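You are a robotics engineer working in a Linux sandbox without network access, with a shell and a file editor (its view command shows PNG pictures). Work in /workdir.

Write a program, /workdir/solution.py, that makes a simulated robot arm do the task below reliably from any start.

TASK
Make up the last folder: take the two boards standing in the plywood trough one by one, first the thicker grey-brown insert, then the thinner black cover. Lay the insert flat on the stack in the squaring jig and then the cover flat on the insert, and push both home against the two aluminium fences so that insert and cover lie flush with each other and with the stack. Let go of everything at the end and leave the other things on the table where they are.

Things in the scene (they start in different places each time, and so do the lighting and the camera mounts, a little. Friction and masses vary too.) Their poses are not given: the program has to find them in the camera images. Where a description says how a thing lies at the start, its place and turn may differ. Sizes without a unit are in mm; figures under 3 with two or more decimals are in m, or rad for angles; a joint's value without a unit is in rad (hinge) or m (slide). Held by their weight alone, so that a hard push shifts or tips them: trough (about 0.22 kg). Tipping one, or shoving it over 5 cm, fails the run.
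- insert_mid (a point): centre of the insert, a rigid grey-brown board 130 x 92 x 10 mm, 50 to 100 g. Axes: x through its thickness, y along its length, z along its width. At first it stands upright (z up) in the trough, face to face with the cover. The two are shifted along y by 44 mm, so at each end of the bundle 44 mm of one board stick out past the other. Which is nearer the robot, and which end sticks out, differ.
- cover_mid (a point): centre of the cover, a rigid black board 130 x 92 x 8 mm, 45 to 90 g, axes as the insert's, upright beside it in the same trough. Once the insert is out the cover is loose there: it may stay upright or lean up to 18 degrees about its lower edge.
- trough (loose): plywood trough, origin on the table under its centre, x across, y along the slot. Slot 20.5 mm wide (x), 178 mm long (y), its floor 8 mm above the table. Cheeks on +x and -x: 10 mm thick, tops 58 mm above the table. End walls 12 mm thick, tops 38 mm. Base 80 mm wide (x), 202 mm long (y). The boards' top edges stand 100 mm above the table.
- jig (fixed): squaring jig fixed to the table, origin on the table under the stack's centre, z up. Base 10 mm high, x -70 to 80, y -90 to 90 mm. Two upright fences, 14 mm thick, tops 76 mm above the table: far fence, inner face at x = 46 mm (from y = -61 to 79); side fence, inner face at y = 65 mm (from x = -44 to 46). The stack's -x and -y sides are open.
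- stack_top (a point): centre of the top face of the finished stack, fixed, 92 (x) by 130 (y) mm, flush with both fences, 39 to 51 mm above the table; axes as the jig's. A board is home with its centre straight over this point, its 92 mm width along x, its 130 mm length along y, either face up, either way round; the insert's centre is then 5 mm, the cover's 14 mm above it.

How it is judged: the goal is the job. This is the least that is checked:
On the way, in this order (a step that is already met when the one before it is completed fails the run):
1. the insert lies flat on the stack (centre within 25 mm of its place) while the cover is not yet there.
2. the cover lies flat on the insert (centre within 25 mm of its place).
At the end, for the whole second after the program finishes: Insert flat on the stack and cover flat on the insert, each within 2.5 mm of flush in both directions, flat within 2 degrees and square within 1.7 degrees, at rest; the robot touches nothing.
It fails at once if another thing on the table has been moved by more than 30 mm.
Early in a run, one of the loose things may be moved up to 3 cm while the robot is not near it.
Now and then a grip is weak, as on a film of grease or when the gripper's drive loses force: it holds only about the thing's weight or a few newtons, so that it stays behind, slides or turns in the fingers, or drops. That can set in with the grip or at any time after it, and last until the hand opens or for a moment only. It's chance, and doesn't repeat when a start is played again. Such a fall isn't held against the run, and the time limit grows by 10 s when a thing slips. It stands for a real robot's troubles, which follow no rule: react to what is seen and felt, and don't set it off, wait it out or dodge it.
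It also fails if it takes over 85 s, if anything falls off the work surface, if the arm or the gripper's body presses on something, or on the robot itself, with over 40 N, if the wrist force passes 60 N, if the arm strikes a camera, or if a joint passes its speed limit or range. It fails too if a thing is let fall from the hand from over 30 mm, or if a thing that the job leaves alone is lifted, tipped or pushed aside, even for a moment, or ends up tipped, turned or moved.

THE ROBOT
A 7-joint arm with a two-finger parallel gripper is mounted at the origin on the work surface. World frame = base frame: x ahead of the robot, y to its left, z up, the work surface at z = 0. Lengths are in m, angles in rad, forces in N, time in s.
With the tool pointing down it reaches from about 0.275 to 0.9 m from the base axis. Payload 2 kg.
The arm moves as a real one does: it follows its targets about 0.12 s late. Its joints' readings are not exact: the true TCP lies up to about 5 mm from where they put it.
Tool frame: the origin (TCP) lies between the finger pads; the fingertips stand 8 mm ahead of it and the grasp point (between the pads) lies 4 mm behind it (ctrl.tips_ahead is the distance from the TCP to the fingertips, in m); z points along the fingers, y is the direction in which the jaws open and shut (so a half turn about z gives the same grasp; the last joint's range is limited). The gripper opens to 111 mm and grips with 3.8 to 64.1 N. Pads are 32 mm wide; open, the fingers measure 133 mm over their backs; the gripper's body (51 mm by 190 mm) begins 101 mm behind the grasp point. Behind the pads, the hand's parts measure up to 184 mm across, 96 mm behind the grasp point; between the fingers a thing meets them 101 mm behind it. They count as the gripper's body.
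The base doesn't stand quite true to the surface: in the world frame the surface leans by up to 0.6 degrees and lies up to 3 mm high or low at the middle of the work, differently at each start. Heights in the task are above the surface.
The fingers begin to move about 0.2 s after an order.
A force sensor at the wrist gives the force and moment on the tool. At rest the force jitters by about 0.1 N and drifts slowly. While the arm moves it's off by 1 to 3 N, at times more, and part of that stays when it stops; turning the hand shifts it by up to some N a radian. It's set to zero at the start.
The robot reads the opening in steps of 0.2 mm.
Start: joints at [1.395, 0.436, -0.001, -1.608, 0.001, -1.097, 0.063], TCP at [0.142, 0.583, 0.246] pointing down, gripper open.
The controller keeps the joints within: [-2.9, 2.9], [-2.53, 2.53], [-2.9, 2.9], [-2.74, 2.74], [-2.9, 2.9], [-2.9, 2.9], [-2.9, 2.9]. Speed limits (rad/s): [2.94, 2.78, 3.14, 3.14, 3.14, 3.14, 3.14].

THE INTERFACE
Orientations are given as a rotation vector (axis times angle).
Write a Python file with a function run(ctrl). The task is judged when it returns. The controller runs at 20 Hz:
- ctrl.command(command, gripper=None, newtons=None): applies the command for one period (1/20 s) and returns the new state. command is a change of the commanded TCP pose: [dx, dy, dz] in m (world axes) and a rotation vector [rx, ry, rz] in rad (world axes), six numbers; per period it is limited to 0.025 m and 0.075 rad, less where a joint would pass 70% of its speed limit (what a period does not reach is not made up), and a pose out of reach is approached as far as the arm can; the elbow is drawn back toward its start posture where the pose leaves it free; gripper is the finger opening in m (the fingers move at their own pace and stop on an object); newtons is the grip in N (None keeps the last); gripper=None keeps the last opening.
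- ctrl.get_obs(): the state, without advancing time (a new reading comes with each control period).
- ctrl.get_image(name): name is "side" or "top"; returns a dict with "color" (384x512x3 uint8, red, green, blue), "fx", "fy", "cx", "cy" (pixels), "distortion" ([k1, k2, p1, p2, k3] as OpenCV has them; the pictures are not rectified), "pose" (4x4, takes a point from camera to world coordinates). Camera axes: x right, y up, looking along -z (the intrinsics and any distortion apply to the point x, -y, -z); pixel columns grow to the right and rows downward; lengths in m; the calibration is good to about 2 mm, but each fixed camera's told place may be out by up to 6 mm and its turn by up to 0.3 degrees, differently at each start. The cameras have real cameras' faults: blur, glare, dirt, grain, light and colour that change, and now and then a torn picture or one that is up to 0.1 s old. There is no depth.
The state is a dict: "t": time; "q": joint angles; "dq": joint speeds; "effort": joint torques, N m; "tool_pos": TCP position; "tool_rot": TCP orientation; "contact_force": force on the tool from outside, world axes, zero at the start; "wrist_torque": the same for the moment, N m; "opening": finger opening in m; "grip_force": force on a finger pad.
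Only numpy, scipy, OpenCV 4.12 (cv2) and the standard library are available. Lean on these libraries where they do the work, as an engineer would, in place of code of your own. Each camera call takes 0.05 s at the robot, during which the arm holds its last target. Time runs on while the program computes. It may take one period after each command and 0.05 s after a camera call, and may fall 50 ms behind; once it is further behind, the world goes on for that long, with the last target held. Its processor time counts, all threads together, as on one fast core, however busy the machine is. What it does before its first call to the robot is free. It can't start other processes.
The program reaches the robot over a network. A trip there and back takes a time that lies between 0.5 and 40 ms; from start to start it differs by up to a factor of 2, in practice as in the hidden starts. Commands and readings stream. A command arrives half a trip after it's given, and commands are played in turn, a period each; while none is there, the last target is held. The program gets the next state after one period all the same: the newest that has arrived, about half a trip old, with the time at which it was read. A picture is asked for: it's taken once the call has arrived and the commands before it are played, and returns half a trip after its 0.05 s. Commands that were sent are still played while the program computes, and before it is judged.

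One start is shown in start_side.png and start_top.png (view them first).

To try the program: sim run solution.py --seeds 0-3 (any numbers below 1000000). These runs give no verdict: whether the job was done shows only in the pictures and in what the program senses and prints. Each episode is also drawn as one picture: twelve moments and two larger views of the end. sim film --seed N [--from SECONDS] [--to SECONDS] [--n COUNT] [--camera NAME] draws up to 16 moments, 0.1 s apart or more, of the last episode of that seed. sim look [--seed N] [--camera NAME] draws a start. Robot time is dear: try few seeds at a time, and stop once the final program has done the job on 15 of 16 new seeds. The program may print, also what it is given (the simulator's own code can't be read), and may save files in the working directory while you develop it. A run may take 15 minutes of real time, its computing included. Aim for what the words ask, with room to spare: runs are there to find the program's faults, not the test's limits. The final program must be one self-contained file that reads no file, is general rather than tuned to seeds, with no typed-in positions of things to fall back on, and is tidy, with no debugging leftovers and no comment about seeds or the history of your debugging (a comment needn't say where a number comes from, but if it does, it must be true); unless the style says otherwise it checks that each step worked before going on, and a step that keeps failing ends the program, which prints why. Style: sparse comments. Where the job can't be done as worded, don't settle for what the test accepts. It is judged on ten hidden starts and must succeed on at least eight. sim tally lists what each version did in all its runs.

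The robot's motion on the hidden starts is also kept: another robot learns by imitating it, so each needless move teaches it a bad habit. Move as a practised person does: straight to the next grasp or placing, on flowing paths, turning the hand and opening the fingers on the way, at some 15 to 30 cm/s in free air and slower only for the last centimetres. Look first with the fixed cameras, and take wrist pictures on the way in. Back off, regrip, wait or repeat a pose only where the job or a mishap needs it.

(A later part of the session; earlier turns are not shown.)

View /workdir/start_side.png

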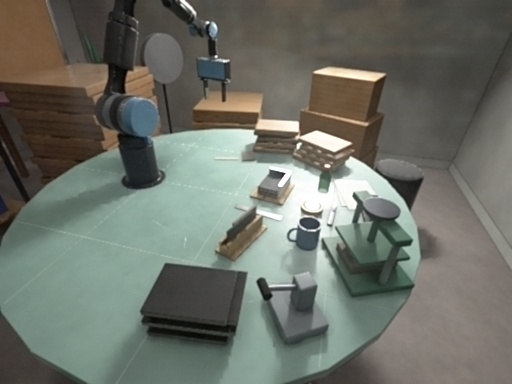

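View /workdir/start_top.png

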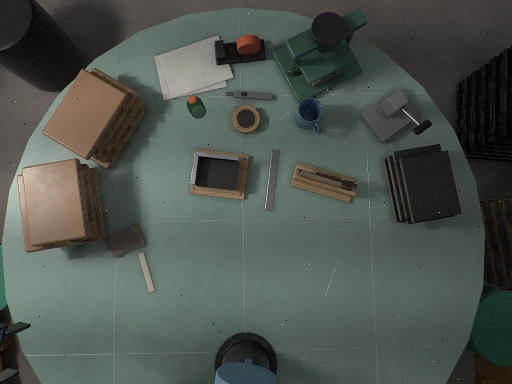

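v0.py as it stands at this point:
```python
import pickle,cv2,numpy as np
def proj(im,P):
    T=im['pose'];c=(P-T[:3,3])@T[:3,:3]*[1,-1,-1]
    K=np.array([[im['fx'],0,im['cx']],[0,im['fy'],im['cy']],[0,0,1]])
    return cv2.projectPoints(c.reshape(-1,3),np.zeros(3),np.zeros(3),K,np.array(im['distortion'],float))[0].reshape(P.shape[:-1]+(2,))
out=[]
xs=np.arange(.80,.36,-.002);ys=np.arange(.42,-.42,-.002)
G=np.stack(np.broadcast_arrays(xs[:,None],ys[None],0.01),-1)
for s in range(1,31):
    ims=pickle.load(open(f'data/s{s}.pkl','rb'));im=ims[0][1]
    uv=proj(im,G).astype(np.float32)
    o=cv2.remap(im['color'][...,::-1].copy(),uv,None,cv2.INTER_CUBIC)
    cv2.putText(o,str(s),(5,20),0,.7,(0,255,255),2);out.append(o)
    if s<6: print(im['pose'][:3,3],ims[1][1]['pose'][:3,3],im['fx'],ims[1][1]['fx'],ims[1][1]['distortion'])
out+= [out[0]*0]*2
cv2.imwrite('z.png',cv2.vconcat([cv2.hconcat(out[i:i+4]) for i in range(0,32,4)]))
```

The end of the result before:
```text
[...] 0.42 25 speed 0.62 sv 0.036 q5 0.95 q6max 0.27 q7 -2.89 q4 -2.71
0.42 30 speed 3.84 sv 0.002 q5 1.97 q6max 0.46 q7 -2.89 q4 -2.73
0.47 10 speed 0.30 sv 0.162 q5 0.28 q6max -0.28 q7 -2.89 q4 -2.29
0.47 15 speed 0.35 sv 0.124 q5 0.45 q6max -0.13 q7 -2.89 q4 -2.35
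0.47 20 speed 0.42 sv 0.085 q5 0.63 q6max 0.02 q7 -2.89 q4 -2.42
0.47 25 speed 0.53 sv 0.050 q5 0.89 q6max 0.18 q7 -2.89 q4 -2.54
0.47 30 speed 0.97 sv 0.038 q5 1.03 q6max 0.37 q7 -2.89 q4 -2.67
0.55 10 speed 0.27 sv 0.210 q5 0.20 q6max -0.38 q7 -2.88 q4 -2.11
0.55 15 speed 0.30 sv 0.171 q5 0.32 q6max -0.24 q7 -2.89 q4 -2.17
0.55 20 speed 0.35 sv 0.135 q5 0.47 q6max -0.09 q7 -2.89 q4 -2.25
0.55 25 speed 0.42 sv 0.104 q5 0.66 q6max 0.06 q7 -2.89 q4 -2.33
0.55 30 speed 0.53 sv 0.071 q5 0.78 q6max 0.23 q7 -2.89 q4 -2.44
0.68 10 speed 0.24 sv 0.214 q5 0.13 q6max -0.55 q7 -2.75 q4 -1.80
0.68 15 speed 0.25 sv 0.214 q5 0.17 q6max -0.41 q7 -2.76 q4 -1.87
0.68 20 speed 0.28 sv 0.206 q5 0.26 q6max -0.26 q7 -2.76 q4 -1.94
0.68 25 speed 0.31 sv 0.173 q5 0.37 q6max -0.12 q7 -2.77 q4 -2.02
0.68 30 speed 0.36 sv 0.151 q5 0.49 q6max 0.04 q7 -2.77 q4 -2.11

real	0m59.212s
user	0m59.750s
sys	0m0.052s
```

```bash
cd /workdir; cat > vis.py <<'E'
import cv2
import numpy as np
from scipy.spatial.transform import Rotation as Rot

cv2.setNumThreads(1)
MM = 1e-3
LENGTH, WIDTH = 130 * MM, 92 * MM
THICK = {"insert": 10 * MM, "cover": 8 * MM}
SLOT_FLOOR, STICK_OUT = 8 * MM, 44 * MM

CORNERS = np.array([[x, y, z] for x in (-1, 1) for y in (-1, 1) for z in (-1, 1)]) / 2
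FACES = np.array([[0, 1, 3, 2], [4, 5, 7, 6], [0, 1, 5, 4], [2, 3, 7, 6], [0, 2, 6, 4], [1, 3, 7, 5]])
TABLE, WOOD, SLOT, FENCE, STACK, INSERT, COVER, BASE = range(8)
PAINT = {"insert": INSERT, "cover": COVER}


def turn(yaw):
    c, s = np.cos(yaw), np.sin(yaw)
    return np.array([[c, -s, 0], [s, c, 0], [0, 0, 1]])


def place(pose, local):
    return np.asarray(local) @ turn(pose[2]).T + [pose[0], pose[1], 0]


def box(x, y, z):
    span = np.array([x, y, z]) * MM
    return span.mean(1) + CORNERS * np.ptp(span, axis=1)


def trough_model(pose, side=0, end=0, boards=("insert", "cover")):
    parts = [(0, BASE, box((-40, 40), (-101, 101), (0, 8))), (0.5, SLOT, box((-10.25, 10.25), (-89, 89), (7, 8)))]
    for s in (-1, 1):
        parts.append((1, WOOD, box((s * 10.25, s * 20.25), (-101, 101), (8, 58))))
        parts.append((1, WOOD, box((-10.25, 10.25), (s * 89, s * 101), (8, 38))))
    for name in boards:
        s, half = (1, 5) if name == "insert" else (-1, 4)
        x, y = s * side * (9.5 - half), s * end * 22
        for layer, z in ((1, (8, 58)), (2, (58, 100))):
            parts.append((layer, PAINT[name], box((x - half, x + half), (y - 65, y + 65), z)))
    return [(layer, paint, place(pose, b)) for layer, paint, b in parts]


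def jig_model(pose, height=45):
    parts = [(0, BASE, box((-70, 80), (-90, 90), (0, 10))), (1, STACK, box((-46, 46), (-65, 65), (10, height)))]
    for layer, z in ((1, (10, height)), (2, (height, 76))):
        parts.append((layer, FENCE, box((46, 60), (-61, 79), z)))
        parts.append((layer, FENCE, box((-44, 46), (65, 79), z)))
    return [(layer, paint, place(pose, b)) for layer, paint, b in parts]


class View:
    """One picture with its calibration, in features that shadows change little."""

    def __init__(self, image):
        self.eye, self.axes = image["pose"][:3, 3], image["pose"][:3, :3] * [1, -1, -1]
        self.K = np.array([[image["fx"], 0, image["cx"]], [0, image["fy"], image["cy"]], [0, 0, 1]])
        self.dist = np.asarray(image["distortion"], float)
        self.color = image["color"]
        r, g, b = cv2.split(np.log(cv2.GaussianBlur(image["color"].astype(np.float32), (0, 0), 0.5) + 20))
        self.feat = cv2.merge([r - g, 0.5 * (g - b), 0.1 * (r + g + b)])
        self.free = np.ones(g.shape, np.uint8)

    def project(self, points):
        local = (points - self.eye) @ self.axes
        uv = cv2.projectPoints(local.reshape(-1, 3), np.zeros(3), np.zeros(3), self.K, self.dist)[0]
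        return uv.reshape(points.shape[:-1] + (2,))

    def window(self, parts, margin):
        uv = self.project(np.concatenate([p[2] for p in parts]))
        size = self.free.shape[::-1]
        return np.clip(uv.min(0) - margin, 0, size).astype(int), np.clip(uv.max(0) + margin, 0, size).astype(int)

    def labels(self, parts, lo, hi, zoom=4):
        """Paint the boxes back to front; a label stands for one face direction of one material."""
        boxes = np.array([p[2] for p in parts])
        uv = np.round(((self.project(boxes) - lo + 0.5) * zoom - 0.5) * 16).astype(np.int32)
        centre, mid = boxes.mean(1, keepdims=True), boxes[:, FACES].mean(2)
        normal = mid - centre
        gap = np.sum(normal * (self.eye - mid), 2) / np.linalg.norm(normal, axis=2)
        far = np.linalg.norm(np.maximum(gap[:, :4], 0), axis=1)
        out = np.zeros((hi - lo)[::-1] * zoom, np.uint8)
        for i in np.lexsort((-far, [p[0] for p in parts])):
            for f in np.flatnonzero(gap[i] > 0):
                cv2.fillConvexPoly(out, uv[i, FACES[f]], int(parts[i][1] * 3 + f // 2), cv2.LINE_8, 4)
        return out


def shrink(big, shape):
    return cv2.GaussianBlur(cv2.resize(big, shape[1::-1], interpolation=cv2.INTER_AREA), (0, 0), 0.7)


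class Match:
    """Compares a window of a picture with a drawing of boxes whose colours are taken from the picture."""

    def __init__(self, view, parts, margin=7):
        self.view = view
        self.lo, self.hi = view.window(parts, margin)
        crop = np.s_[self.lo[1]:self.hi[1], self.lo[0]:self.hi[0]]
        self.seen, self.free = view.feat[crop], view.free[crop].astype(np.float32)

    def learn(self, parts):
        labels = self.view.labels(parts, self.lo, self.hi)
        centre = labels[2::4, 2::4]
        pure = (cv2.morphologyEx(labels, cv2.MORPH_GRADIENT, np.ones((7, 7), np.uint8))[2::4, 2::4] == 0) + 0.05
        weight = (pure * self.free).ravel()
        total = np.bincount(centre.ravel(), weight, 256) + 1e-6
        self.palette = np.zeros((256, 1, 4), np.float32)
        for c in range(3):
            self.palette[:, 0, c] = np.bincount(centre.ravel(), weight * self.seen[..., c].ravel(), 256) / total
        self.palette[total < 1e-5, 0, :3] = self.seen.mean((0, 1))
        self.palette[0, 0] = 0, 0, 0, 1
        outside = (cv2.dilate(centre, np.ones((3, 3), np.uint8)) == 0) * self.free + np.float32(1e-6)
        self.back = cv2.GaussianBlur(self.seen * outside[..., None], (0, 0), 5) / cv2.GaussianBlur(outside, (0, 0), 5)[..., None]

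    def residual(self, parts):
        labels = self.view.labels(parts, self.lo, self.hi)
        drawn = shrink(np.take(self.palette[:, 0], labels, 0), self.seen.shape)
        return ((drawn[..., :3] + drawn[..., 3:] * self.back - self.seen) * self.free[..., None]).reshape(-1, 3)


SCALE = 0.08


def misfit(res):
    return np.log1p((res ** 2).sum(1) / SCALE ** 2).sum()


def fit(views, model, start, steps, rounds=6):
    """Robust Gauss-Newton fit of a model's parameters; returns them, the misfit and the matches."""
    x, steps = np.array(start, float), np.array(steps)
    matches = [Match(v, model(x)) for v in views]

    def residual(p):
        parts = model(p)
        return np.concatenate([m.residual(parts) for m in matches])

    for k in range(rounds + 1):
        for m in matches:
            m.learn(model(x))
        res = residual(x)
        if k == rounds:
            break
        weight = np.repeat(1 / (1 + (res ** 2).sum(1) / SCALE ** 2), 3)
        sign = (-1) ** k
        J = np.stack([sign * (residual(x + sign * d) - res).ravel() for d in np.diag(steps)], 1)
        move = -np.linalg.solve((J.T * weight) @ J + 1e-3 * np.eye(len(x)), (J.T * weight) @ res.ravel())
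        x += steps * np.clip(1.5 * move, -3, 3)
    return x, misfit(res), matches


CELL = 5 * MM
GRID = np.stack(np.meshgrid(np.arange(0.24, 0.9, CELL), np.arange(-0.52, 0.52, CELL), [0.03], indexing="ij"), -1)[:, :, 0]


def overhead(view):
    uv = view.project(GRID).astype(np.float32)
    f = cv2.remap(view.feat, uv, None, cv2.INTER_LINEAR, borderMode=cv2.BORDER_REPLICATE)
    return cv2.merge([f[..., 0] + f[..., 1], f[..., 2]])


def search(plan, patches, yaws):
    """Best pose of a flat pattern of (x range, y range, woodiness, brightness) patches."""
    best = (-1, None)
    n = 27
    cells = np.stack(np.meshgrid(*[np.arange(-n, n + 1) * CELL / MM] * 2, [0], indexing="ij"), -1)[:, :, 0]
    for yaw in yaws:
        x, y, _ = np.moveaxis(cells @ turn(yaw), 2, 0)
        pattern = np.zeros(x.shape + (2,), np.float32)
        for (x0, x1), (y0, y1), *value in patches:
            pattern[(x > x0) & (x < x1) & (y > y0) & (y < y1)] = value
        rows, cols = (np.flatnonzero(pattern.any((a, 2))) for a in (1, 0))
        r0, c0 = max(rows[0] - 3, 0), max(cols[0] - 3, 0)
        score = cv2.matchTemplate(plan, pattern[r0:rows[-1] + 4, c0:cols[-1] + 4], cv2.TM_CCOEFF_NORMED)
        _, top, _, (c, r) = cv2.minMaxLoc(score)
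        if top > best[0]:
            best = top, np.r_[GRID[r + n - r0, c + n - c0, :2], yaw]
    return best


JIG_LOOK = [((-70, 80), (-90, 90), 0.5, 0), ((-46, 60), (-65, 79), 0.15, 0.05), ((-46, 46), (-65, 65), 0.15, -0.25)]
TROUGH_LOOK = [((-40, 40), (-101, 101), 0.5, 0), ((-9, 9), (-87, 87), 0.35, -0.12)]
E
cat > t1.py <<'E'
from vis import *
import pickle,time,sys
out=[]
for s in range(1,31):
    ims=pickle.load(open(f'data/s{s}.pkl','rb'));top=View(ims[0][1]);side=View(ims[1][1])
    t0=time.process_time()
    plan=overhead(top)
    sj,j0=search(plan,JIG_LOOK,np.radians(np.arange(-42,43,6)))
    st,t0_=search(plan,TROUGH_LOOK,np.radians(np.arange(-60,61,6)))
    t1=time.process_time()
    j,cj,mj=fit([top],jig_model,j0,[.0015,.0015,.015],6)
    t,ct,mt=fit([top],lambda p:trough_model(p,0,0),t0_,[.0015,.0015,.015],6)
    t2=time.process_time()
    H=[]
    for sd in(-1,1):
        for e in(-1,1):
            m=mt[0]
            p,c,mm=fit([top],lambda p:trough_model(p,sd,e),t,[.001,.001,.01],2)
            pal=mm[0].palette[:,0]
            H.append((c,sd,e,p,pal[INSERT*3+2,2]-pal[COVER*3+2,2]))
    t3=time.process_time()
    b=min([h for h in H],key=lambda h:h[0]-1000*h[4])
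    print(s,'%.2f %.2f'%(sj,st),(j-j0).round(3),(t-t0_).round(3),[(h[1],h[2],int(h[0]),round(float(h[4]),2)) for h in H],'%.2f %.2f %.2f'%(t1-t0,t2-t1,t3-t2))
    t=b[3]
    xs=np.arange(55,-55,-.7)*MM;ys=np.arange(130,-130,-.7)*MM
    G=place(t,np.stack(np.broadcast_arrays(xs[:,None],ys[None],0.1),-1))
    o=cv2.remap(top.color[...,::-1].copy(),top.project(G).astype(np.float32),None,cv2.INTER_CUBIC)
    o=np.clip(o*(140/o.mean()),0,255).astype(np.uint8)
    for y in(87,-43): cv2.circle(o,(int((130-b[2]*y)/.7),int((55-b[1]*4.5)/.7)),2,(0,0,255),-1)
    cv2.putText(o,f'{s} {b[1]} {b[2]}',(5,20),0,.6,(0,255,255),2);out.append(o)
out+= [out[0]*0]*2
cv2.imwrite('z.png',cv2.vconcat([cv2.hconcat(out[i:i+4]) for i in range(0,32,4)]))
E
OMP_NUM_THREADS=1 python3 t1.py
```

View /workdir/z.png

```text
1 0.78 0.86 [0.002 0.001 0.006] [ 0.002 -0.002  0.002] [(-1, -1, 959, 0.08), (-1, 1, 831, 0.17), (1, -1, 881, -0.16), (1, 1, 996, -0.03)] 0.57 0.10 0.08
2 0.80 0.87 [ 0.    -0.001  0.049] [ 0.004 -0.     0.042] [(-1, -1, 678, -0.1), (-1, 1, 602, -0.17), (1, -1, 598, 0.17), (1, 1, 680, 0.1)] 0.52 0.09 0.07
3 0.77 0.86 [-0.002 -0.002  0.009] [-0.001 -0.002 -0.037] [(-1, -1, 435, -0.16), (-1, 1, 364, -0.17), (1, -1, 368, 0.17), (1, 1, 431, 0.16)] 0.53 0.09 0.07
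4 0.75 0.86 [ 0.001 -0.     0.009] [ 0.003 -0.003  0.045] [(-1, -1, 703, -0.08), (-1, 1, 654, -0.16), (1, -1, 676, 0.15), (1, 1, 741, 0.06)] 0.52 0.10 0.08
5 0.75 0.87 [ 0.001 -0.004  0.033] [-0.001  0.002  0.029] [(-1, -1, 1159, 0.04), (-1, 1, 996, 0.16), (1, -1, 1036, -0.16), (1, 1, 1158, -0.04)] 0.53 0.09 0.08
6 0.80 0.82 [ 0.002  0.001 -0.002] [ 0.004  0.009 -0.014] [(-1, -1, 1934, 0.11), (-1, 1, 1719, 0.18), (1, -1, 1746, -0.17), (1, 1, 1938, -0.1)] 0.52 0.09 0.07
7 0.83 0.81 [ 0.002  0.001 -0.015] [ 0.     0.002 -0.006] [(-1, -1, 1282, 0.04), (-1, 1, 960, 0.15), (1, -1, 996, -0.15), (1, 1, 1271, -0.04)] 0.52 0.09 0.07
8 0.74 0.89 [-0.001  0.001  0.027] [ 0.    -0.003  0.019] [(-1, -1, 563, 0.1), (-1, 1, 321, 0.17), (1, -1, 363, -0.17), (1, 1, 584, -0.11)] 0.53 0.08 0.07
9 0.74 0.77 [-0.     0.001  0.04 ] [ 0.003  0.004 -0.025] [(-1, -1, 1234, -0.17), (-1, 1, 1236, -0.15), (1, -1, 1264, 0.14), (1, 1, 1262, 0.15)] 0.52 0.09 0.07
10 0.73 0.90 [-0.003  0.003 -0.011] [ 0.001 -0.001 -0.014] [(-1, -1, 569, -0.12), (-1, 1, 508, -0.16), (1, -1, 532, 0.16), (1, 1, 592, 0.08)] 0.53 0.09 0.07
11 0.80 0.86 [ 0.002  0.004 -0.008] [ 0.003  0.001 -0.001] [(-1, -1, 271, -0.13), (-1, 1, 233, -0.12), (1, -1, 245, 0.12), (1, 1, 290, 0.13)] 0.53 0.09 0.07
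12 0.80 0.72 [ 0.    -0.003 -0.024] [0.006 0.002 0.086] [(-1, -1, 1258, 0.02), (-1, 1, 1111, 0.14), (1, -1, 1137, -0.15), (1, 1, 1258, -0.03)] 0.52 0.09 0.07
13 0.77 0.76 [-0.001  0.002  0.015] [0.003 0.003 0.073] [(-1, -1, 1063, 0.05), (-1, 1, 944, 0.11), (1, -1, 972, -0.12), (1, 1, 1058, -0.06)] 0.54 0.10 0.07
14 0.78 0.80 [-0.002 -0.     0.028] [ 0.005 -0.001 -0.042] [(-1, -1, 1061, 0.04), (-1, 1, 921, 0.16), (1, -1, 954, -0.16), (1, 1, 1067, -0.05)] 0.63 0.09 0.07
15 0.79 0.77 [-0.003 -0.001  0.033] [0.004 0.003 0.026] [(-1, -1, 1049, -0.17), (-1, 1, 1004, -0.15), (1, -1, 1021, 0.15), (1, 1, 1066, 0.16)] 0.54 0.10 0.07
16 0.79 0.77 [ 0.001 -0.003  0.001] [ 0.     0.004 -0.009] [(-1, -1, 1297, 0.05), (-1, 1, 1198, 0.15), (1, -1, 1232, -0.15), (1, 1, 1301, -0.07)] 0.53 0.09 0.07
17 0.70 0.82 [0.003 0.003 0.008] [-0.    -0.    -0.076] [(-1, -1, 729, -0.13), (-1, 1, 646, -0.18), (1, -1, 644, 0.18), (1, 1, 733, 0.11)] 0.55 0.09 0.07
18 0.68 0.89 [ 0.002 -0.001  0.021] [ 0.001 -0.001 -0.035] [(-1, -1, 717, -0.11), (-1, 1, 604, -0.17), (1, -1, 604, 0.17), (1, 1, 732, 0.09)] 0.52 0.09 0.07
19 0.83 0.81 [ 0.001 -0.     0.024] [ 0.004 -0.001 -0.005] [(-1, -1, 535, 0.05), (-1, 1, 263, 0.16), (1, -1, 279, -0.17), (1, 1, 547, -0.03)] 0.53 0.08 0.06
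20 0.86 0.82 [-0.001  0.    -0.022] [0.002 0.    0.03 ] [(-1, -1, 852, 0.05), (-1, 1, 676, 0.14), (1, -1, 730, -0.15), (1, 1, 847, -0.05)] 0.52 0.08 0.06
21 0.73 0.87 [ 0.001 -0.001 -0.028] [ 0.003 -0.001 -0.015] [(-1, -1, 680, -0.0), (-1, 1, 403, 0.18), (1, -1, 426, -0.18), (1, 1, 675, -0.0)] 0.52 0.09 0.07
22 0.82 0.80 [ 0.     0.001 -0.008] [ 0.003  0.006 -0.037] [(-1, -1, 707, -0.17), (-1, 1, 646, -0.17), (1, -1, 657, 0.16), (1, 1, 716, 0.17)] 0.52 0.09 0.07
23 0.77 0.82 [-0.001 -0.001  0.032] [ 0.    -0.002 -0.075] [(-1, -1, 529, 0.04), (-1, 1, 298, 0.18), (1, -1, 314, -0.17), (1, 1, 587, -0.03)] 0.53 0.09 0.06
24 0.81 0.87 [ 0.001 -0.003 -0.018] [ 0.002  0.001 -0.051] [(-1, -1, 650, 0.06), (-1, 1, 387, 0.17), (1, -1, 424, -0.17), (1, 1, 645, -0.06)] 0.53 0.09 0.07
25 0.74 0.82 [-0.002  0.001 -0.039] [ 0.001 -0.003  0.019] [(-1, -1, 964, -0.04), (-1, 1, 841, 0.16), (1, -1, 872, -0.16), (1, 1, 973, 0.04)] 0.53 0.09 0.07
26 0.79 0.86 [-0.     0.001  0.007] [-0.002  0.002 -0.049] [(-1, -1, 1041, -0.13), (-1, 1, 858, -0.17), (1, -1, 879, 0.17), (1, 1, 1038, 0.12)] 0.52 0.09 0.07
27 0.79 0.81 [ 0.002 -0.     0.029] [-0.002 -0.004 -0.032] [(-1, -1, 1551, 0.12), (-1, 1, 1308, 0.17), (1, -1, 1308, -0.17), (1, 1, 1555, -0.12)] 0.52 0.09 0.07
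28 0.82 0.83 [0.003 0.    0.04 ] [-0.003 -0.003  0.025] [(-1, -1, 1558, 0.09), (-1, 1, 1319, 0.16), (1, -1, 1314, -0.16), (1, 1, 1550, -0.09)] 0.52 0.09 0.07
29 0.78 0.89 [ 0.001 -0.002  0.035] [0.003 0.    0.013] [(-1, -1, 756, -0.08), (-1, 1, 684, -0.16), (1, -1, 697, 0.16), (1, 1, 760, 0.06)] 0.52 0.09 0.07
30 0.67 0.80 [ 0.001  0.001 -0.022] [ 0.002 -0.005 -0.077] [(-1, -1, 1051, 0.06), (-1, 1, 868, 0.17), (1, -1, 883, -0.17), (1, 1, 1057, -0.05)] 0.52 0.09 0.07
```

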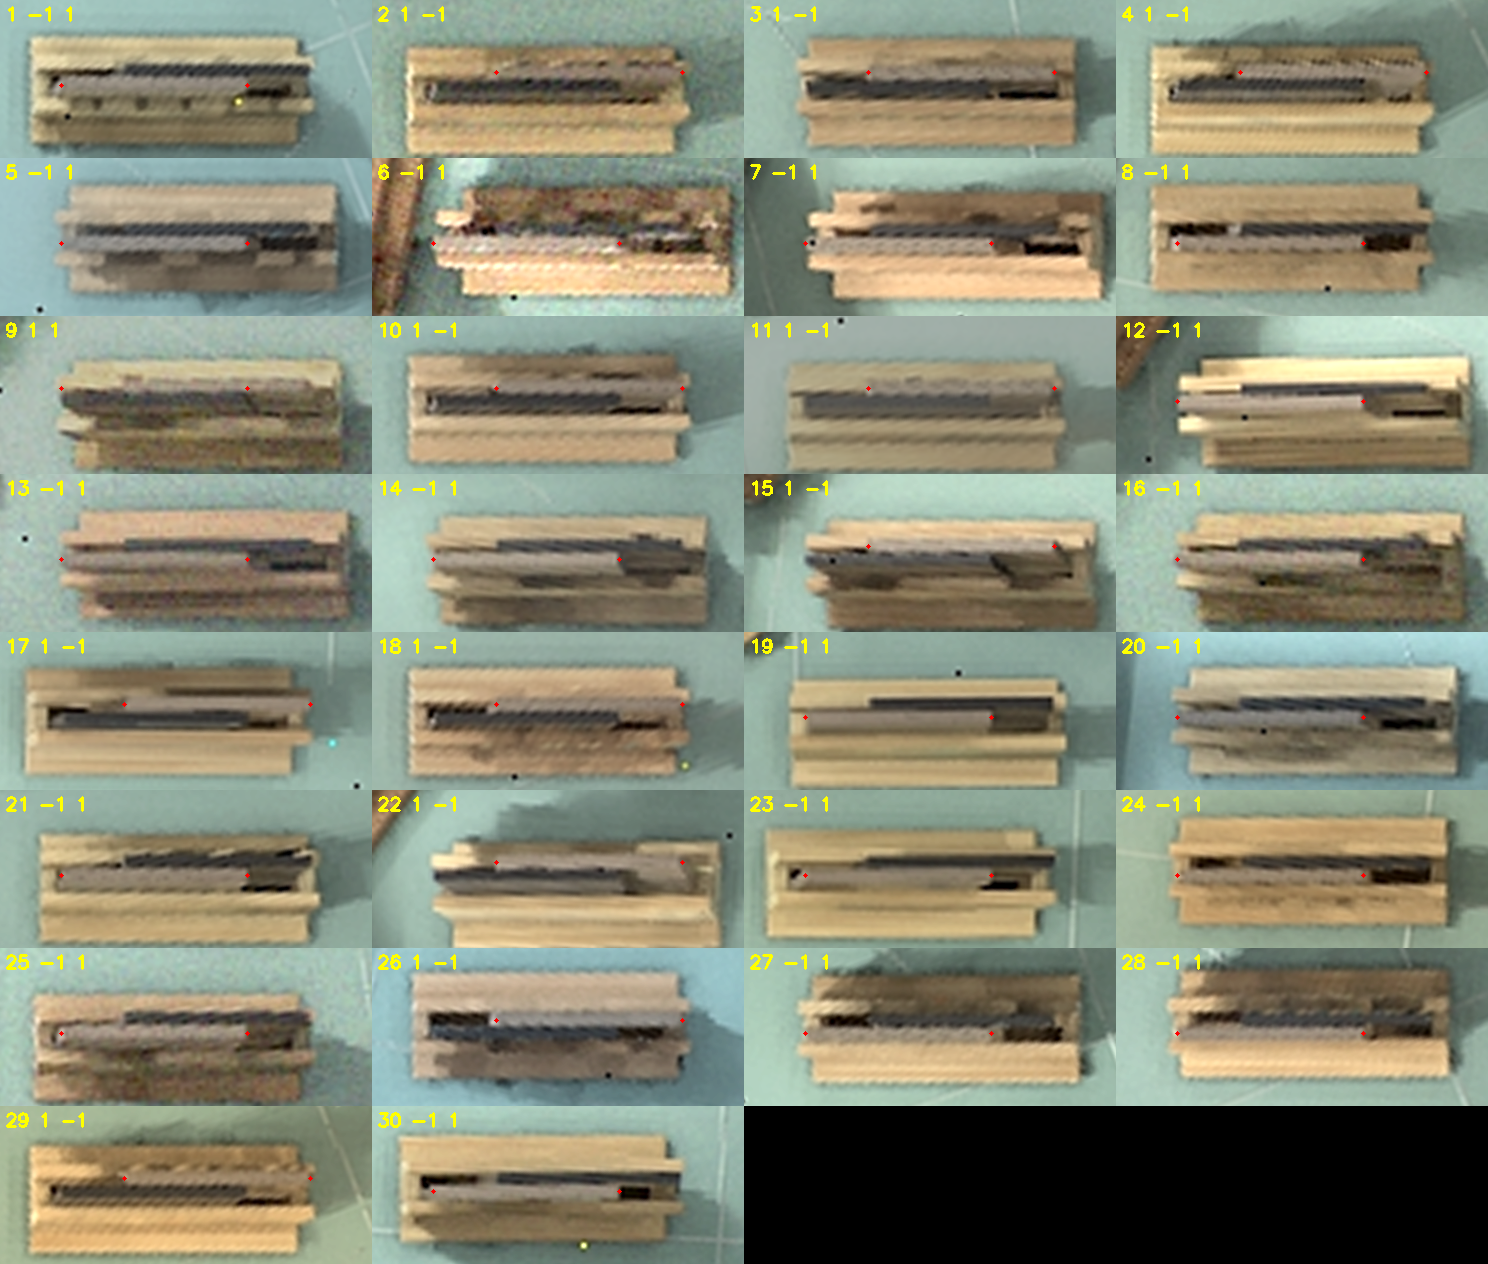

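```bash
cd /workdir; cat > t2.py <<'E'
from vis import *
import pickle,time,sys
out=[];res={}
def over(v,parts,z=5,m=10):
    lo,hi=v.window(parts,m)
    c=(lo+hi)//2;lo=c-[40,32];hi=c+[40,32]
    L=v.labels(parts,lo,hi,z)
    o=cv2.resize(v.color[lo[1]:hi[1],lo[0]:hi[0],::-1],None,fx=z,fy=z,interpolation=cv2.INTER_CUBIC)
    e=(L!=np.roll(L,1,0))|(L!=np.roll(L,1,1));o[e]=o[e]*.5+np.array([0,0,127]);return o
for s in range(1,31):
    ims=pickle.load(open(f'data/s{s}.pkl','rb'));top=View(ims[0][1]);side=View(ims[1][1])
    plan=overhead(top)
    sj,j0=search(plan,JIG_LOOK,np.radians(np.arange(-42,43,6)))
    st,t0_=search(plan,TROUGH_LOOK,np.radians(np.arange(-60,61,6)))
    j,cj,mj=fit([top],jig_model,j0,[.0015,.0015,.015],6)
    t,ct,mt=fit([top],lambda p:trough_model(p,0,0),t0_,[.0015,.0015,.015],6)
    def sh(parts,p): 
        d=side.axes[:,:2]@p[:2]; return [(a,b,c+d) for a,b,c in parts]
    pj,c,_=fit([side],lambda p:sh(jig_model(j,p[2]),p),[0,0,45],[.002,.002,2],8)
    H=[]
    for sd in(-1,1):
        for e in(-1,1):
            p,c,mm=fit([top],lambda p:trough_model(p,sd,e),t,[.001,.001,.01],3)
            pal=mm[0].palette[:,0];dk=pal[INSERT*3+2,2]-pal[COVER*3+2,2]
            if dk<0: continue
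            ps,cs,ms=fit([side],lambda q:sh(trough_model(p,sd,e),q),pj[:2],[.002,.002],6)
            H.append((c,cs,sd,e,p,ps))
    b=min(H,key=lambda h:h[0]+h[1])
    print(s,(pj*[1e3,1e3,1]).round(1),(b[5]*1e3).round(1),[(h[2],h[3],int(h[0]),int(h[1])) for h in H],j.round(2),b[4].round(2))
    res[s]=(j,b)
    if s in(1,4,5,6,7,8,9,11,15,18):
        out+=[over(side,sh(jig_model(j,pj[2]),pj)),over(side,sh(trough_model(b[4],b[2],b[3]),b[5]))]
cv2.imwrite('z.png',cv2.vconcat([cv2.hconcat(out[i:i+4]) for i in range(0,20,4)]))
E
OMP_NUM_THREADS=1 python3 t2.py
```

View /workdir/z.png

```text
1 [ 0.8  8.9 40. ] [-0.3  9.2] [(-1, -1, 958, 864), (-1, 1, 835, 818)] [ 0.53  0.14 -0.2 ] [ 0.47 -0.26 -0.42]
2 [-3.8  2.7 38.6] [-3.8  6.8] [(1, -1, 598, 657), (1, 1, 680, 848)] [ 0.51  0.1  -0.26] [ 0.6  -0.24 -0.27]
3 [ 1.6  4.2 45.1] [3.2 6.8] [(1, -1, 370, 1020), (1, 1, 431, 1131)] [ 0.63 -0.2  -0.1 ] [ 0.59  0.06 -0.14]
4 [-2.   2.5 47.9] [-1.6  4.8] [(1, -1, 682, 945), (1, 1, 740, 1141)] [ 0.62  0.07 -0.2 ] [ 0.55 -0.27 -0.48]
5 [-1.4  2.  30. ] [-3.8 -1.2] [(-1, -1, 1156, 611), (-1, 1, 988, 591)] [ 0.68 -0.16 -0.28] [ 0.53  0.12 -0.39]
6 [ 6.1 -1.3 38.8] [ 9.3 -2.2] [(-1, -1, 1929, 786), (-1, 1, 1713, 757)] [ 0.51 -0.16 -0.  ] [ 0.64  0.27 -0.33]
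7 [-2.5 -1.7 48.4] [-2.  -3.9] [(-1, -1, 1290, 350), (-1, 1, 960, 327)] [ 0.58 -0.17  0.19] [ 0.58  0.26 -0.21]
8 [-2.2  8.8 48. ] [-2.4  4.1] [(-1, -1, 560, 330), (-1, 1, 322, 248)] [ 0.54  0.17 -0.08] [ 0.52 -0.17  0.23]
9 [-10.4   0.8  33.5] [-15.9  -1.7] [(1, -1, 1260, 525), (1, 1, 1260, 526)] [ 0.67 -0.19  0.25] [0.63 0.2  0.08]
10 [-3.3 -9.4 45.8] [-0.4 -2.4] [(1, -1, 531, 338), (1, 1, 593, 435)] [0.53 0.21 0.2 ] [ 0.58 -0.22 -0.22]
11 [ 2.1  0.9 37.4] [6.9 2. ] [(1, -1, 245, 373), (1, 1, 290, 472)] [ 0.42  0.12 -0.22] [ 0.63 -0.14 -0.21]
12 [-8.5 -0.5 39.2] [-12.6  -1.3] [(-1, -1, 1259, 834), (-1, 1, 1110, 848)] [ 0.57 -0.12 -0.23] [ 0.62  0.28 -0.02]
13 [-9.   0.4 40. ] [-9.4 -2.6] [(-1, -1, 1069, 815), (-1, 1, 946, 791)] [ 0.69 -0.08 -0.3 ] [ 0.6   0.22 -0.03]
14 [-3.4  7.5 28.6] [-7. 10.] [(-1, -1, 1064, 632), (-1, 1, 923, 630)] [ 0.62 -0.15  0.13] [0.61 0.14 0.17]
15 [-1.1  6.5 37.3] [-4.2  1.5] [(1, -1, 1021, 482), (1, 1, 1067, 483)] [ 0.57 -0.21 -0.18] [0.61 0.28 0.13]
16 [ 1.4 -0.5 28.5] [-3.3 -0.5] [(-1, -1, 1300, 675), (-1, 1, 1201, 672)] [ 0.6  -0.23  0.21] [0.57 0.23 0.09]
17 [ 1.9  4.2 41.1] [2.6 9.6] [(1, -1, 633, 333), (1, 1, 733, 484)] [ 0.62  0.17 -0.1 ] [ 0.57 -0.28  0.03]
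18 [-3.7 -7.5 28. ] [-2.9 -1.9] [(1, -1, 605, 551), (1, 1, 724, 738)] [0.58 0.2  0.23] [ 0.5  -0.22 -0.35]
19 [-6.   5.2 48.2] [-4.7  5.9] [(-1, -1, 520, 461), (-1, 1, 292, 331)] [ 0.49  0.1  -0.29] [ 0.68 -0.09 -0.  ]
20 [-0.2  5.3 29.5] [0.2 3.8] [(-1, -1, 851, 617), (-1, 1, 671, 550)] [ 0.45 -0.08  0.29] [0.54 0.2  0.13]
21 [-8.2  8.9 43.1] [-10.9  10.7] [(-1, 1, 400, 562), (1, 1, 670, 694)] [ 0.65  0.16 -0.24] [ 0.63 -0.16 -0.22]
22 [ 0.3 -0.7 48. ] [-1.9 -1.9] [(1, -1, 657, 644), (1, 1, 716, 669)] [ 0.49 -0.16  0.2 ] [0.67 0.24 0.07]
23 [-9.5  3.1 45.8] [-5.1  0.2] [(-1, -1, 531, 693), (-1, 1, 299, 500)] [ 0.48  0.14 -0.07] [ 0.61 -0.29  0.03]
24 [-2.  13.7 44.5] [-1.7 13.9] [(-1, -1, 650, 420), (-1, 1, 382, 370)] [ 0.62 -0.2   0.19] [0.46 0.09 0.16]
25 [ 4.8 -2.7 32.3] [ 6.1 -2.1] [(-1, 1, 843, 952), (1, 1, 976, 1069)] [0.54 0.09 0.17] [ 0.62 -0.26 -0.19]
26 [ 0.6  4.4 40.8] [-1.8  7.5] [(1, -1, 877, 380), (1, 1, 1039, 405)] [ 0.57  0.21 -0.2 ] [ 0.5  -0.13  0.27]
27 [-6.7  2.5 47.6] [-5.3  3.9] [(-1, -1, 1545, 324), (-1, 1, 1307, 317)] [ 0.61 -0.1  -0.18] [ 0.51  0.11 -0.35]
28 [ 0.6  5.5 40.7] [-0.   9.3] [(-1, -1, 1558, 571), (-1, 1, 1322, 543)] [ 0.61 -0.12 -0.06] [ 0.49  0.09 -0.39]
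29 [-0.3  0.5 47.5] [-3.  -0.1] [(1, -1, 697, 264), (1, 1, 762, 304)] [ 0.5   0.12 -0.07] [ 0.51 -0.28 -0.4 ]
30 [ 4.2  1.2 37.2] [4.1 1.2] [(-1, -1, 1054, 701), (-1, 1, 873, 595)] [ 0.67  0.18 -0.23] [ 0.49 -0.27  0.03]
```

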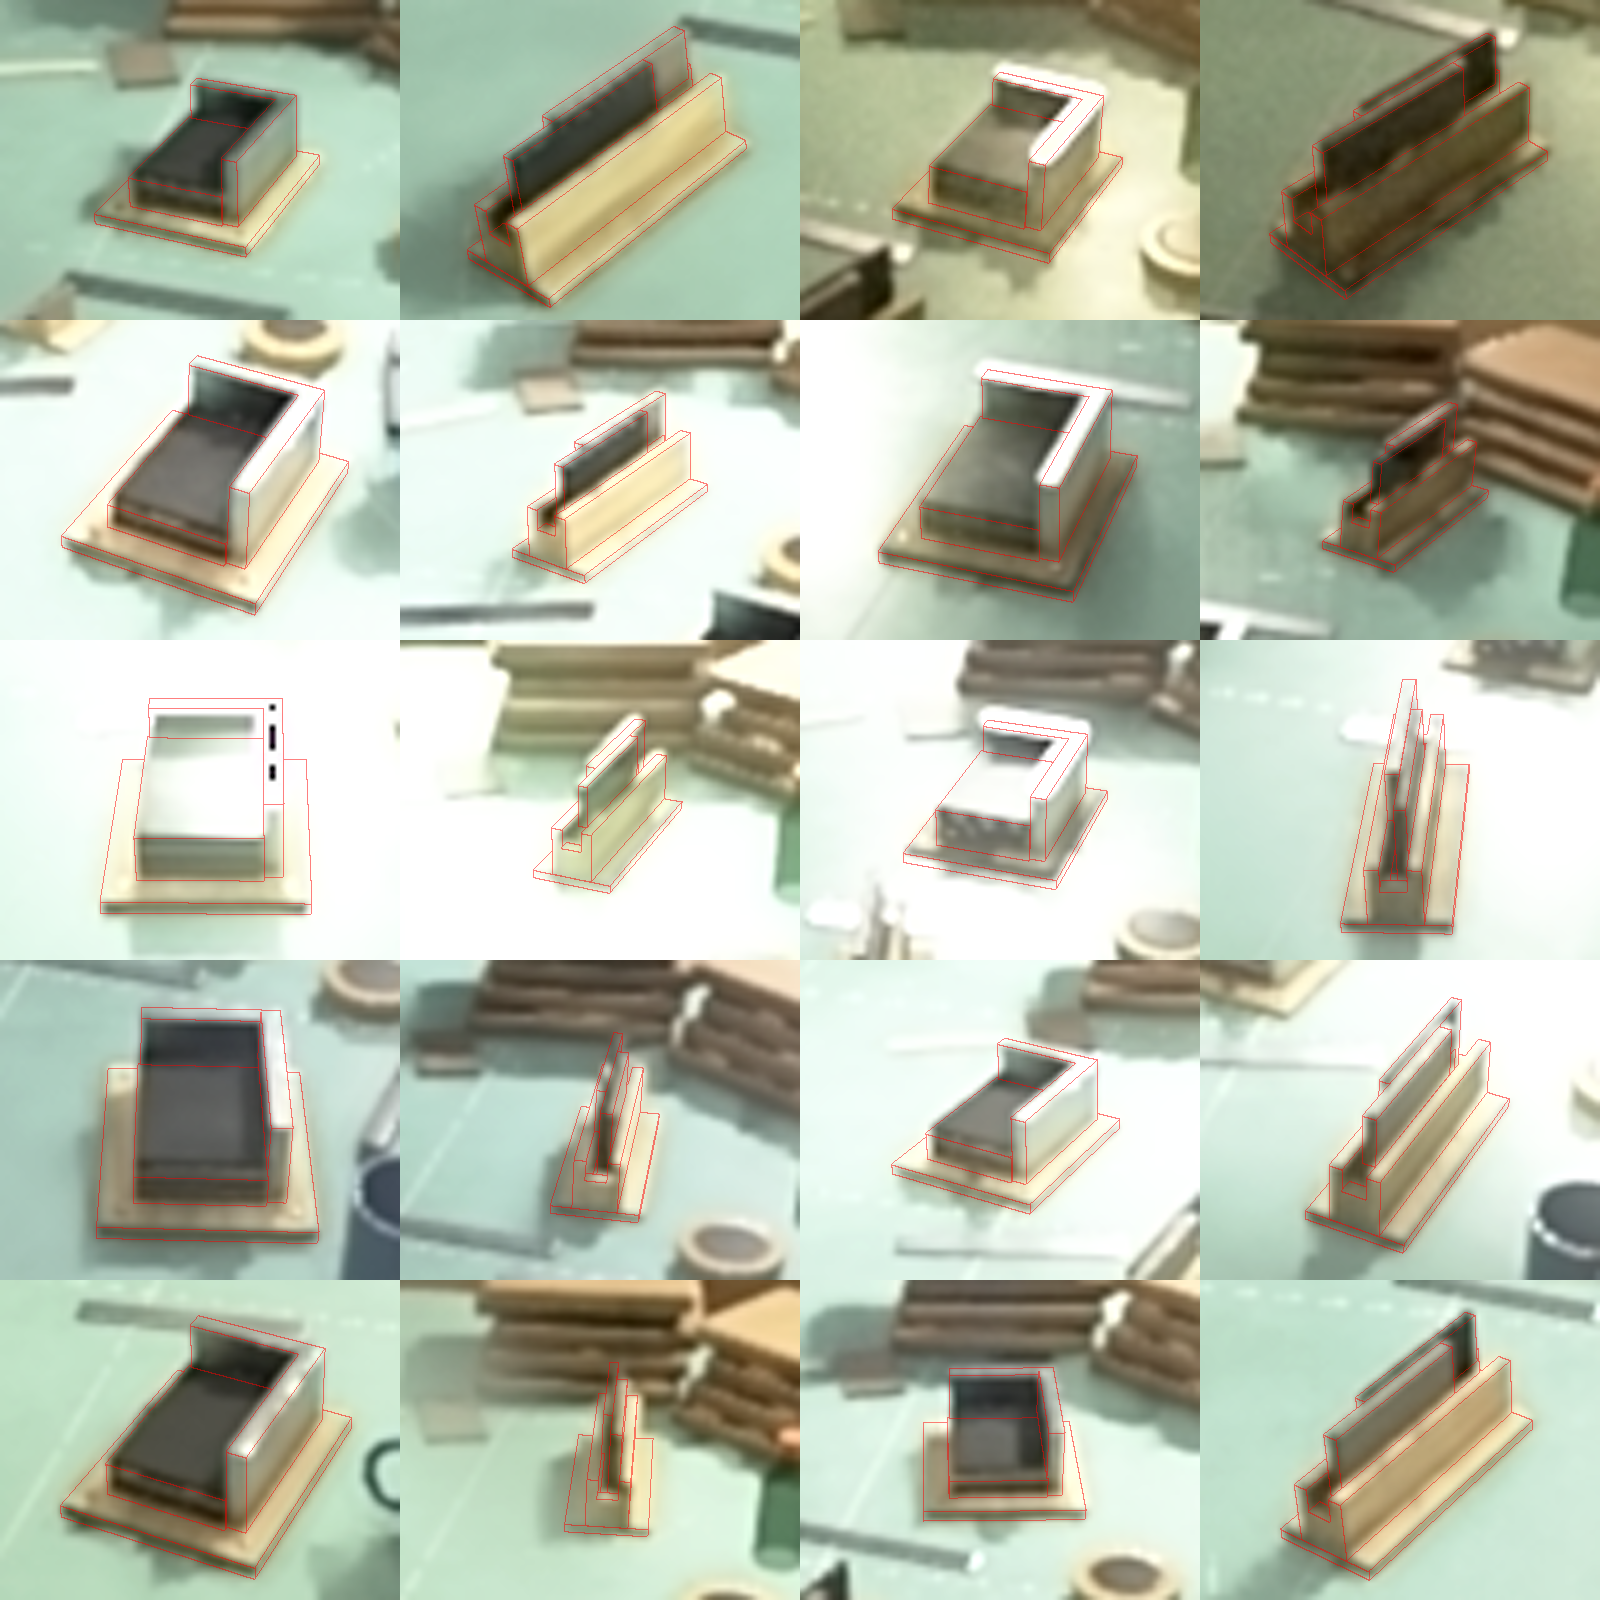

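```bash
cd /workdir; cat > mot.py <<'E'


PERIOD = 0.05
DOWN = Rot.from_matrix([[0, 1, 0], [1, 0, 0], [0, 0, -1]])


class Failure(Exception):
    pass


def attitude(pose):
    """A hand pose is x, y, z, yaw, pitch, roll; at zero angles it points down with its jaws along x."""
    return Rot.from_euler("ZYX", [pose[3], -pose[4], pose[5]]) * DOWN


def ease(u):
    return u * u * (3 - 2 * u)


class Arm:
    """Moves the hand along a sum of overlapping strokes, so that corners are rounded."""

    def __init__(self, ctrl):
        self.ctrl, self.obs = ctrl, ctrl.get_obs()
        self.opening = self.newtons = None
        self.clock, self.strokes, self.wrenches = 0.0, [], []
        self.sent = self.actual()
        self.base = self.sent.copy()

    def actual(self):
        yaw, pitch, roll = (Rot.from_rotvec(self.obs["tool_rot"]) * DOWN.inv()).as_euler("ZYX")
        return np.r_[self.obs["tool_pos"], yaw, -pitch, roll]

    @property
    def goal(self):
        return self.base + sum(s[0] for s in self.strokes)

    @property
    def left(self):
        return max([s[1] + s[2] - self.clock for s in self.strokes], default=0)

    def send(self, pose):
        turned = (attitude(pose) * attitude(self.sent).inv()).as_rotvec()
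        self.obs = self.ctrl.command(np.r_[pose[:3] - self.sent[:3], turned], self.opening, self.newtons)
        self.sent = np.array(pose)
        self.wrenches.append(np.r_[self.obs["contact_force"], self.obs["wrist_torque"]])

    def add(self, pose, speed=0.22, overlap=0.0, least=0.4, shape=ease):
        change = pose - self.goal
        seconds = max(np.linalg.norm(change[:3]) / speed, np.linalg.norm(change[3:]) / 0.8, least)
        self.strokes.append((change, self.clock + max(self.left - overlap, 0), seconds, shape))

    def step(self):
        self.clock += PERIOD
        done = [np.clip((self.clock - start) / seconds, 0, 1) for _, start, seconds, _ in self.strokes]
        self.send(self.base + sum(s[0] * s[3](u) for s, u in zip(self.strokes, done)))

    def play(self, stop=None, leave=0.0):
        while self.left > leave + 1e-6:
            self.step()
            if stop and stop():
                self.halt(self.actual())
                return True
        return False

    def halt(self, pose):
        self.base, self.strokes = np.array(pose), []

    def wait(self, seconds):
        for _ in range(round(seconds / PERIOD)):
            self.step()

    def grip(self, opening, newtons=None):
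        self.opening, self.newtons = opening, newtons

    def feeler(self, direction, newtons):
        zero = np.mean(self.wrenches[-3:], 0)[:3]
        return lambda: (zero - self.obs["contact_force"]) @ direction > newtons

    def creep(self, change, speed, newtons):
        """Glide on from the current stroke until something pushes back; tells whether it did."""
        self.play(leave=0.15)
        self.add(self.goal + np.r_[change, 0, 0, 0], speed, 0.15, 0, lambda u: u)
        return self.play(self.feeler(change / np.linalg.norm(change), newtons))


DEPTH = 26 * MM


def hand(frame, local, yaw=0.0, pitch=0.0):
    return np.r_[place(frame, local), frame[2] + yaw, pitch, 0]


def up(height):
    return np.array([0, 0, height, 0, 0, 0])


def shifted(parts, offset):
    return [(layer, paint, corners + offset) for layer, paint, corners in parts]


def survey(ctrl):
    top, side = View(ctrl.get_image("top")), View(ctrl.get_image("side"))
    plan = overhead(top)
    _, jig = search(plan, JIG_LOOK, np.radians(np.arange(-42, 43, 6)))
    _, trough = search(plan, TROUGH_LOOK, np.radians(np.arange(-60, 61, 6)))
    jig = fit([top], jig_model, jig, [.0015, .0015, .015])[0]
    trough = fit([top], trough_model, trough, [.0015, .0015, .015])[0]
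    across = side.axes[:, :2]
    slip = fit([side], lambda p: shifted(jig_model(jig), across @ p), [0, 0], [.002, .002], 8)[0]
    options = []
    for near in (-1, 1):
        for end in (-1, 1):
            pose, cost, (match,) = fit([top], lambda p: trough_model(p, near, end), trough, [.001, .001, .01], 3)
            if match.palette[INSERT * 3 + 2, 0, 2] > match.palette[COVER * 3 + 2, 0, 2]:
                off, more, _ = fit([side], lambda p: shifted(trough_model(pose, near, end), across @ p), slip, [.002, .002])
                options.append((cost + more, near, end, pose, off))
    _, near, end, trough, off = min(options, key=lambda o: o[0])
    spread = np.diag([1, 1, 0.6])
    fix = spread @ across @ np.linalg.solve(across.T @ spread @ across + np.eye(2), (slip + off) / 2)
    print("survey", jig.round(3), trough.round(3), near, end, slip.round(4), off.round(4), fix.round(4))
    return jig + [*fix[:2], 0], trough + [*fix[:2], 0], near, end


def lay(arm, jig, name, along, floor):
    t = THICK[name]
    tips = arm.ctrl.tips_ahead
    pitch = np.radians(np.interp(np.hypot(*jig[:2]), [0.43, 0.62], [16, 27]))
    u, v = np.array([np.sin(pitch), 0, -np.cos(pitch)]), np.array([np.cos(pitch), 0, np.sin(pitch)])
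    foot = np.array([46 * MM - t * np.cos(pitch) - 6 * MM, along - 10 * MM, 0])
    upright = np.pi / 2 - pitch

    def pose(lean, opening, z, back=0):
        edge = foot + [-back, 0, z] + WIDTH * np.array([-np.cos(lean), 0, np.sin(lean)])
        return hand(jig, edge + u * (DEPTH - tips) + v * opening / 2, 0, pitch)

    arm.add(pose(upright, t, 0.105, 12 * MM), overlap=0.3)
    arm.add(pose(upright, t, floor[1] + 6 * MM), 0.09, 0.35)
    arm.play(leave=0.15)
    mark(arm, "creep")
    if not arm.creep(np.array([0, 0, floor[0] - floor[1] - 14 * MM]), 0.02, 2.5):
        raise Failure("no stack")
    z = arm.goal[2] - pose(upright, t, 0)[2]
    mark(arm, "touch %.4f" % z)
    leans = upright * (1 - np.array([ease(k / 44) for k in range(1, 45)]))

    def gap(lean):
        g = upright - lean
        return min((t + DEPTH * np.sin(g)) / np.cos(g) + max(0.5 - lean, 0) * 0.06, 0.06)

    lowest = z + 8 * MM + tips * np.cos(pitch)
    arm.grip(t - 2 * MM, 4)
    arm.wait(0.1)
    for k, lean in enumerate(leans):
        arm.grip(gap(leans[min(k + 2, 43)]) - 2 * MM, 4)
        p = pose(lean, gap(lean), z, 20 * MM * max(1 - lean / 0.3, 0))
        p[2] = max(p[2], lowest + gap(lean) / 2 * np.sin(pitch))
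        arm.halt(p)
        arm.step()
        if k in (15, 25, 30, 35):
            mark(arm, "pivot %.0f %.4f" % (np.degrees(lean), gap(lean)))
    mark(arm, "laid")
    return z


def push(arm, jig, stack, top):
    yaw, opening = np.radians(-50), 0.078
    jaw = turn(yaw)[:, 0]
    ahead = turn(yaw)[:, 1]
    home = np.array([-46 * MM + opening * jaw[0] / 2, -65 * MM - opening * jaw[1] / 2, 0]) - 16 * MM * ahead
    tips = arm.ctrl.tips_ahead
    out = home - [26 * MM, 22 * MM, 0]
    arm.add(arm.goal + up(0.02), 0.1, least=0.4)
    arm.add(hand(jig, out + [0, 0, top + tips + 12 * MM], yaw), overlap=0.3)
    arm.play(leave=0.6)
    arm.grip(opening, 40)
    arm.add(hand(jig, out + [0, 0, stack + tips - 9 * MM], yaw), 0.08, 0.2)
    arm.add(hand(jig, home + [-7 * MM, -7 * MM, stack + tips - 9 * MM], yaw), 0.05, 0.1)
    arm.play(leave=0.15)
    mark(arm, "push")
    axes = turn(jig[2])
    zero = np.mean(arm.wrenches[-3:], 0)
    if not arm.creep(axes @ [0.02, 0.02, 0], 0.018, 3):
        raise Failure("no stack side")
    moment = arm.wrenches[-1][5] - zero[5]
    first = 0 if moment > 0 else 1
    mark(arm, "first %d %.3f %s" % (first, moment, (arm.goal - hand(jig, home, yaw))[:3] @ axes))
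    arm.halt(arm.goal - np.r_[axes[:, first] * 0.7 * MM, 0, 0, 0])
    arm.wait(0.25)
    if not arm.creep(axes[:, 1 - first] * 0.02, 0.015, 3):
        raise Failure("no stack side")
    mark(arm, "second %s" % ((arm.goal - hand(jig, home, yaw))[:3] @ axes))
    arm.add(arm.goal - np.r_[axes @ [6 * MM, 6 * MM, 0], 0, 0, 0], least=0.3)
    arm.add(arm.goal + up(0.1), overlap=0.1)


def mark(arm, text):
    o = arm.obs
    print("%.2f" % o["t"], text, "open %.4f" % o["opening"], "gf %.1f" % o["grip_force"], o["contact_force"].round(1))


def run(ctrl):
    arm = Arm(ctrl)
    jig, trough, near, end = survey(ctrl)
    floor = (0.039, 0.051)
    stack = None
    for name in ("insert", "cover"):
        along = end * 51 * MM if name == "insert" else 0
        local = np.array([near * 4.5 * MM, end * 73 * MM, 0] if name == "insert" else [0, -end * 22 * MM, 0])
        grip = hand(trough, local + [0, 0, 0.1 - DEPTH + ctrl.tips_ahead])
        arm.add(grip + up(0.06), overlap=0.3)
        arm.play(leave=0.8)
        arm.grip(0.044 if name == "insert" else 0.076, 40)
        arm.play(leave=0.15)
        ctrl.get_image("side"), ctrl.get_image("top")
        arm.add(grip, 0.1, 0.15)
        arm.play()
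        mark(arm, "close")
        arm.grip(0, 40)
        arm.wait(0.9)
        mark(arm, "closed")
        arm.add(grip + up(0.1), 0.14)
        z = lay(arm, jig, name, along, floor)
        stack = stack or z
        floor = (z + 0.008, z + 0.012)
        push(arm, jig, stack, z + THICK[name])
    arm.play()
E
cat > devwrap.py <<'E'


import pickle as _pk, zlib as _zl, traceback as _tb
_run = run


class _Log:
    def __init__(s, c):
        s.c, s.tips_ahead, s.log, s.ims = c, c.tips_ahead, [], []

    def get_obs(s):
        return s.c.get_obs()

    def command(s, cmd, gripper=None, newtons=None):
        o = s.c.command(cmd, gripper=gripper, newtons=newtons)
        s.log.append(dict(o, cmd=np.array(cmd), g=gripper, n=newtons))
        return o

    def get_image(s, n):
        i = s.c.get_image(n)
        s.ims.append((n, i, s.c.get_obs()))
        return i


def run(ctrl):
    L = _Log(ctrl)
    try:
        _run(L)
    except Exception:
        print(_tb.format_exc())
    k = _zl.crc32(L.ims[0][1]['pose'].tobytes())
    _pk.dump((L.log, L.ims), open(f'data/r_{k}.pkl', 'wb'))
    print('KEY', k)
E
cat > go.sh <<'E'
#!/bin/bash
# usage: go.sh seeds [source files]
seeds=$1; shift
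cat "$@" devwrap.py > dev.py
sim run dev.py --seeds $seeds > run.out; grep -v KEY run.out
python3 - <<'P'
import re,os
for s,k in re.findall(r'seed (\d+): .*?KEY (\d+)',open('run.out').read(),re.S):
    if os.path.exists(f'data/r_{k}.pkl'): os.replace(f'data/r_{k}.pkl',f'data/run{s}.pkl')
P
E
chmod +x go.sh; ./go.sh 3 vis.py mot.py
```

```text
seed 3: ran (26.63 s, 0.53 s of it while the program computed)
  peaks (forces smoothed over 0.04 s; joint_speed as a share of its limit): {'wrist_N': 9.49, 'joint_speed': 0.42}
  printed:
    survey [ 0.628 -0.202 -0.095] [ 0.589  0.058 -0.142] 1 -1 [0.0017 0.0041] [0.003  0.0069] [ 0.0016 -0.0013 -0.0016]
    4.75 close open 0.0440 gf 0.0 [ 0.2 -0.1 -1.1]
    5.65 closed open 0.0100 gf 39.9 [-0.3  0.7  4.7]
    7.25 creep open 0.0100 gf 39.9 [-0.  -1.3 -0.8]
    8.00 touch 0.0459 open 0.0100 gf 39.9 [-3.2  0.3  7.6]
    8.90 pivot 44 0.0195 open 0.0147 gf 2.2 [-0.5 -0.2  0.9]
    9.40 pivot 23 0.0408 open 0.0281 gf 0.1 [-0.5 -0.3 -0.6]
    9.65 pivot 13 0.0600 open 0.0474 gf 0.1 [ 0.  -0.1 -1.4]
    9.90 pivot 5 0.0600 open 0.0579 gf 0.0 [-0.1 -0.3  0.2]
    10.30 laid open 0.0579 gf 0.0 [-0.3 -0.6 -0.3]
    12.10 push open 0.0780 gf 0.0 [-0.5 -0.8 -0.2]
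    12.80 first 1 -0.118 [-0.00080485  0.00074117  0.0451965 ] open 0.0780 gf 1.8 [-4.4 -1.4 -1. ]
    13.35 second [-0.00012233  0.00095681  0.04547355] open 0.0780 gf 3.1 [-6.5  0.9 -0.1]
    15.86 close open 0.0760 gf 0.0 [-0.6 -0.1 -1.7]
    16.76 closed open 0.0078 gf 40.0 [-0.2 -0.2 -1. ]
    18.51 creep open 0.0078 gf 40.0 [ 0.9 -1.1  0.2]
    19.16 touch 0.0556 open 0.0080 gf 40.0 [-3.9  0.9  9.2]
    20.06 pivot 44 0.0174 open 0.0125 gf 2.1 [-0.9  0.3  1.3]
    20.56 pivot 23 0.0382 open 0.0257 gf 0.1 [-0.   0.1 -0.5]
    20.81 pivot 13 0.0592 open 0.0446 gf 0.2 [ 0.3 -0.1 -1.4]
    21.06 pivot 5 0.0600 open 0.0577 gf 0.1 [-0.3  0.  -1. ]
    21.46 laid open 0.0579 gf 0.0 [ 0.2 -0.2 -0.1]
    23.36 push open 0.0780 gf 0.0 [ 0.4 -0.8  0. ]
    24.11 first 1 -0.051 [-0.0003069   0.00103427  0.04530665] open 0.0780 gf 2.1 [-3.7 -2.6 -1.2]
    24.61 second [-0.00012586  0.00092089  0.04583984] open 0.0780 gf 2.9 [-6.  -0.1 -0.8]
seed 3 drawn, picture: /workdir/pics/film_32_3.png
1 run
```

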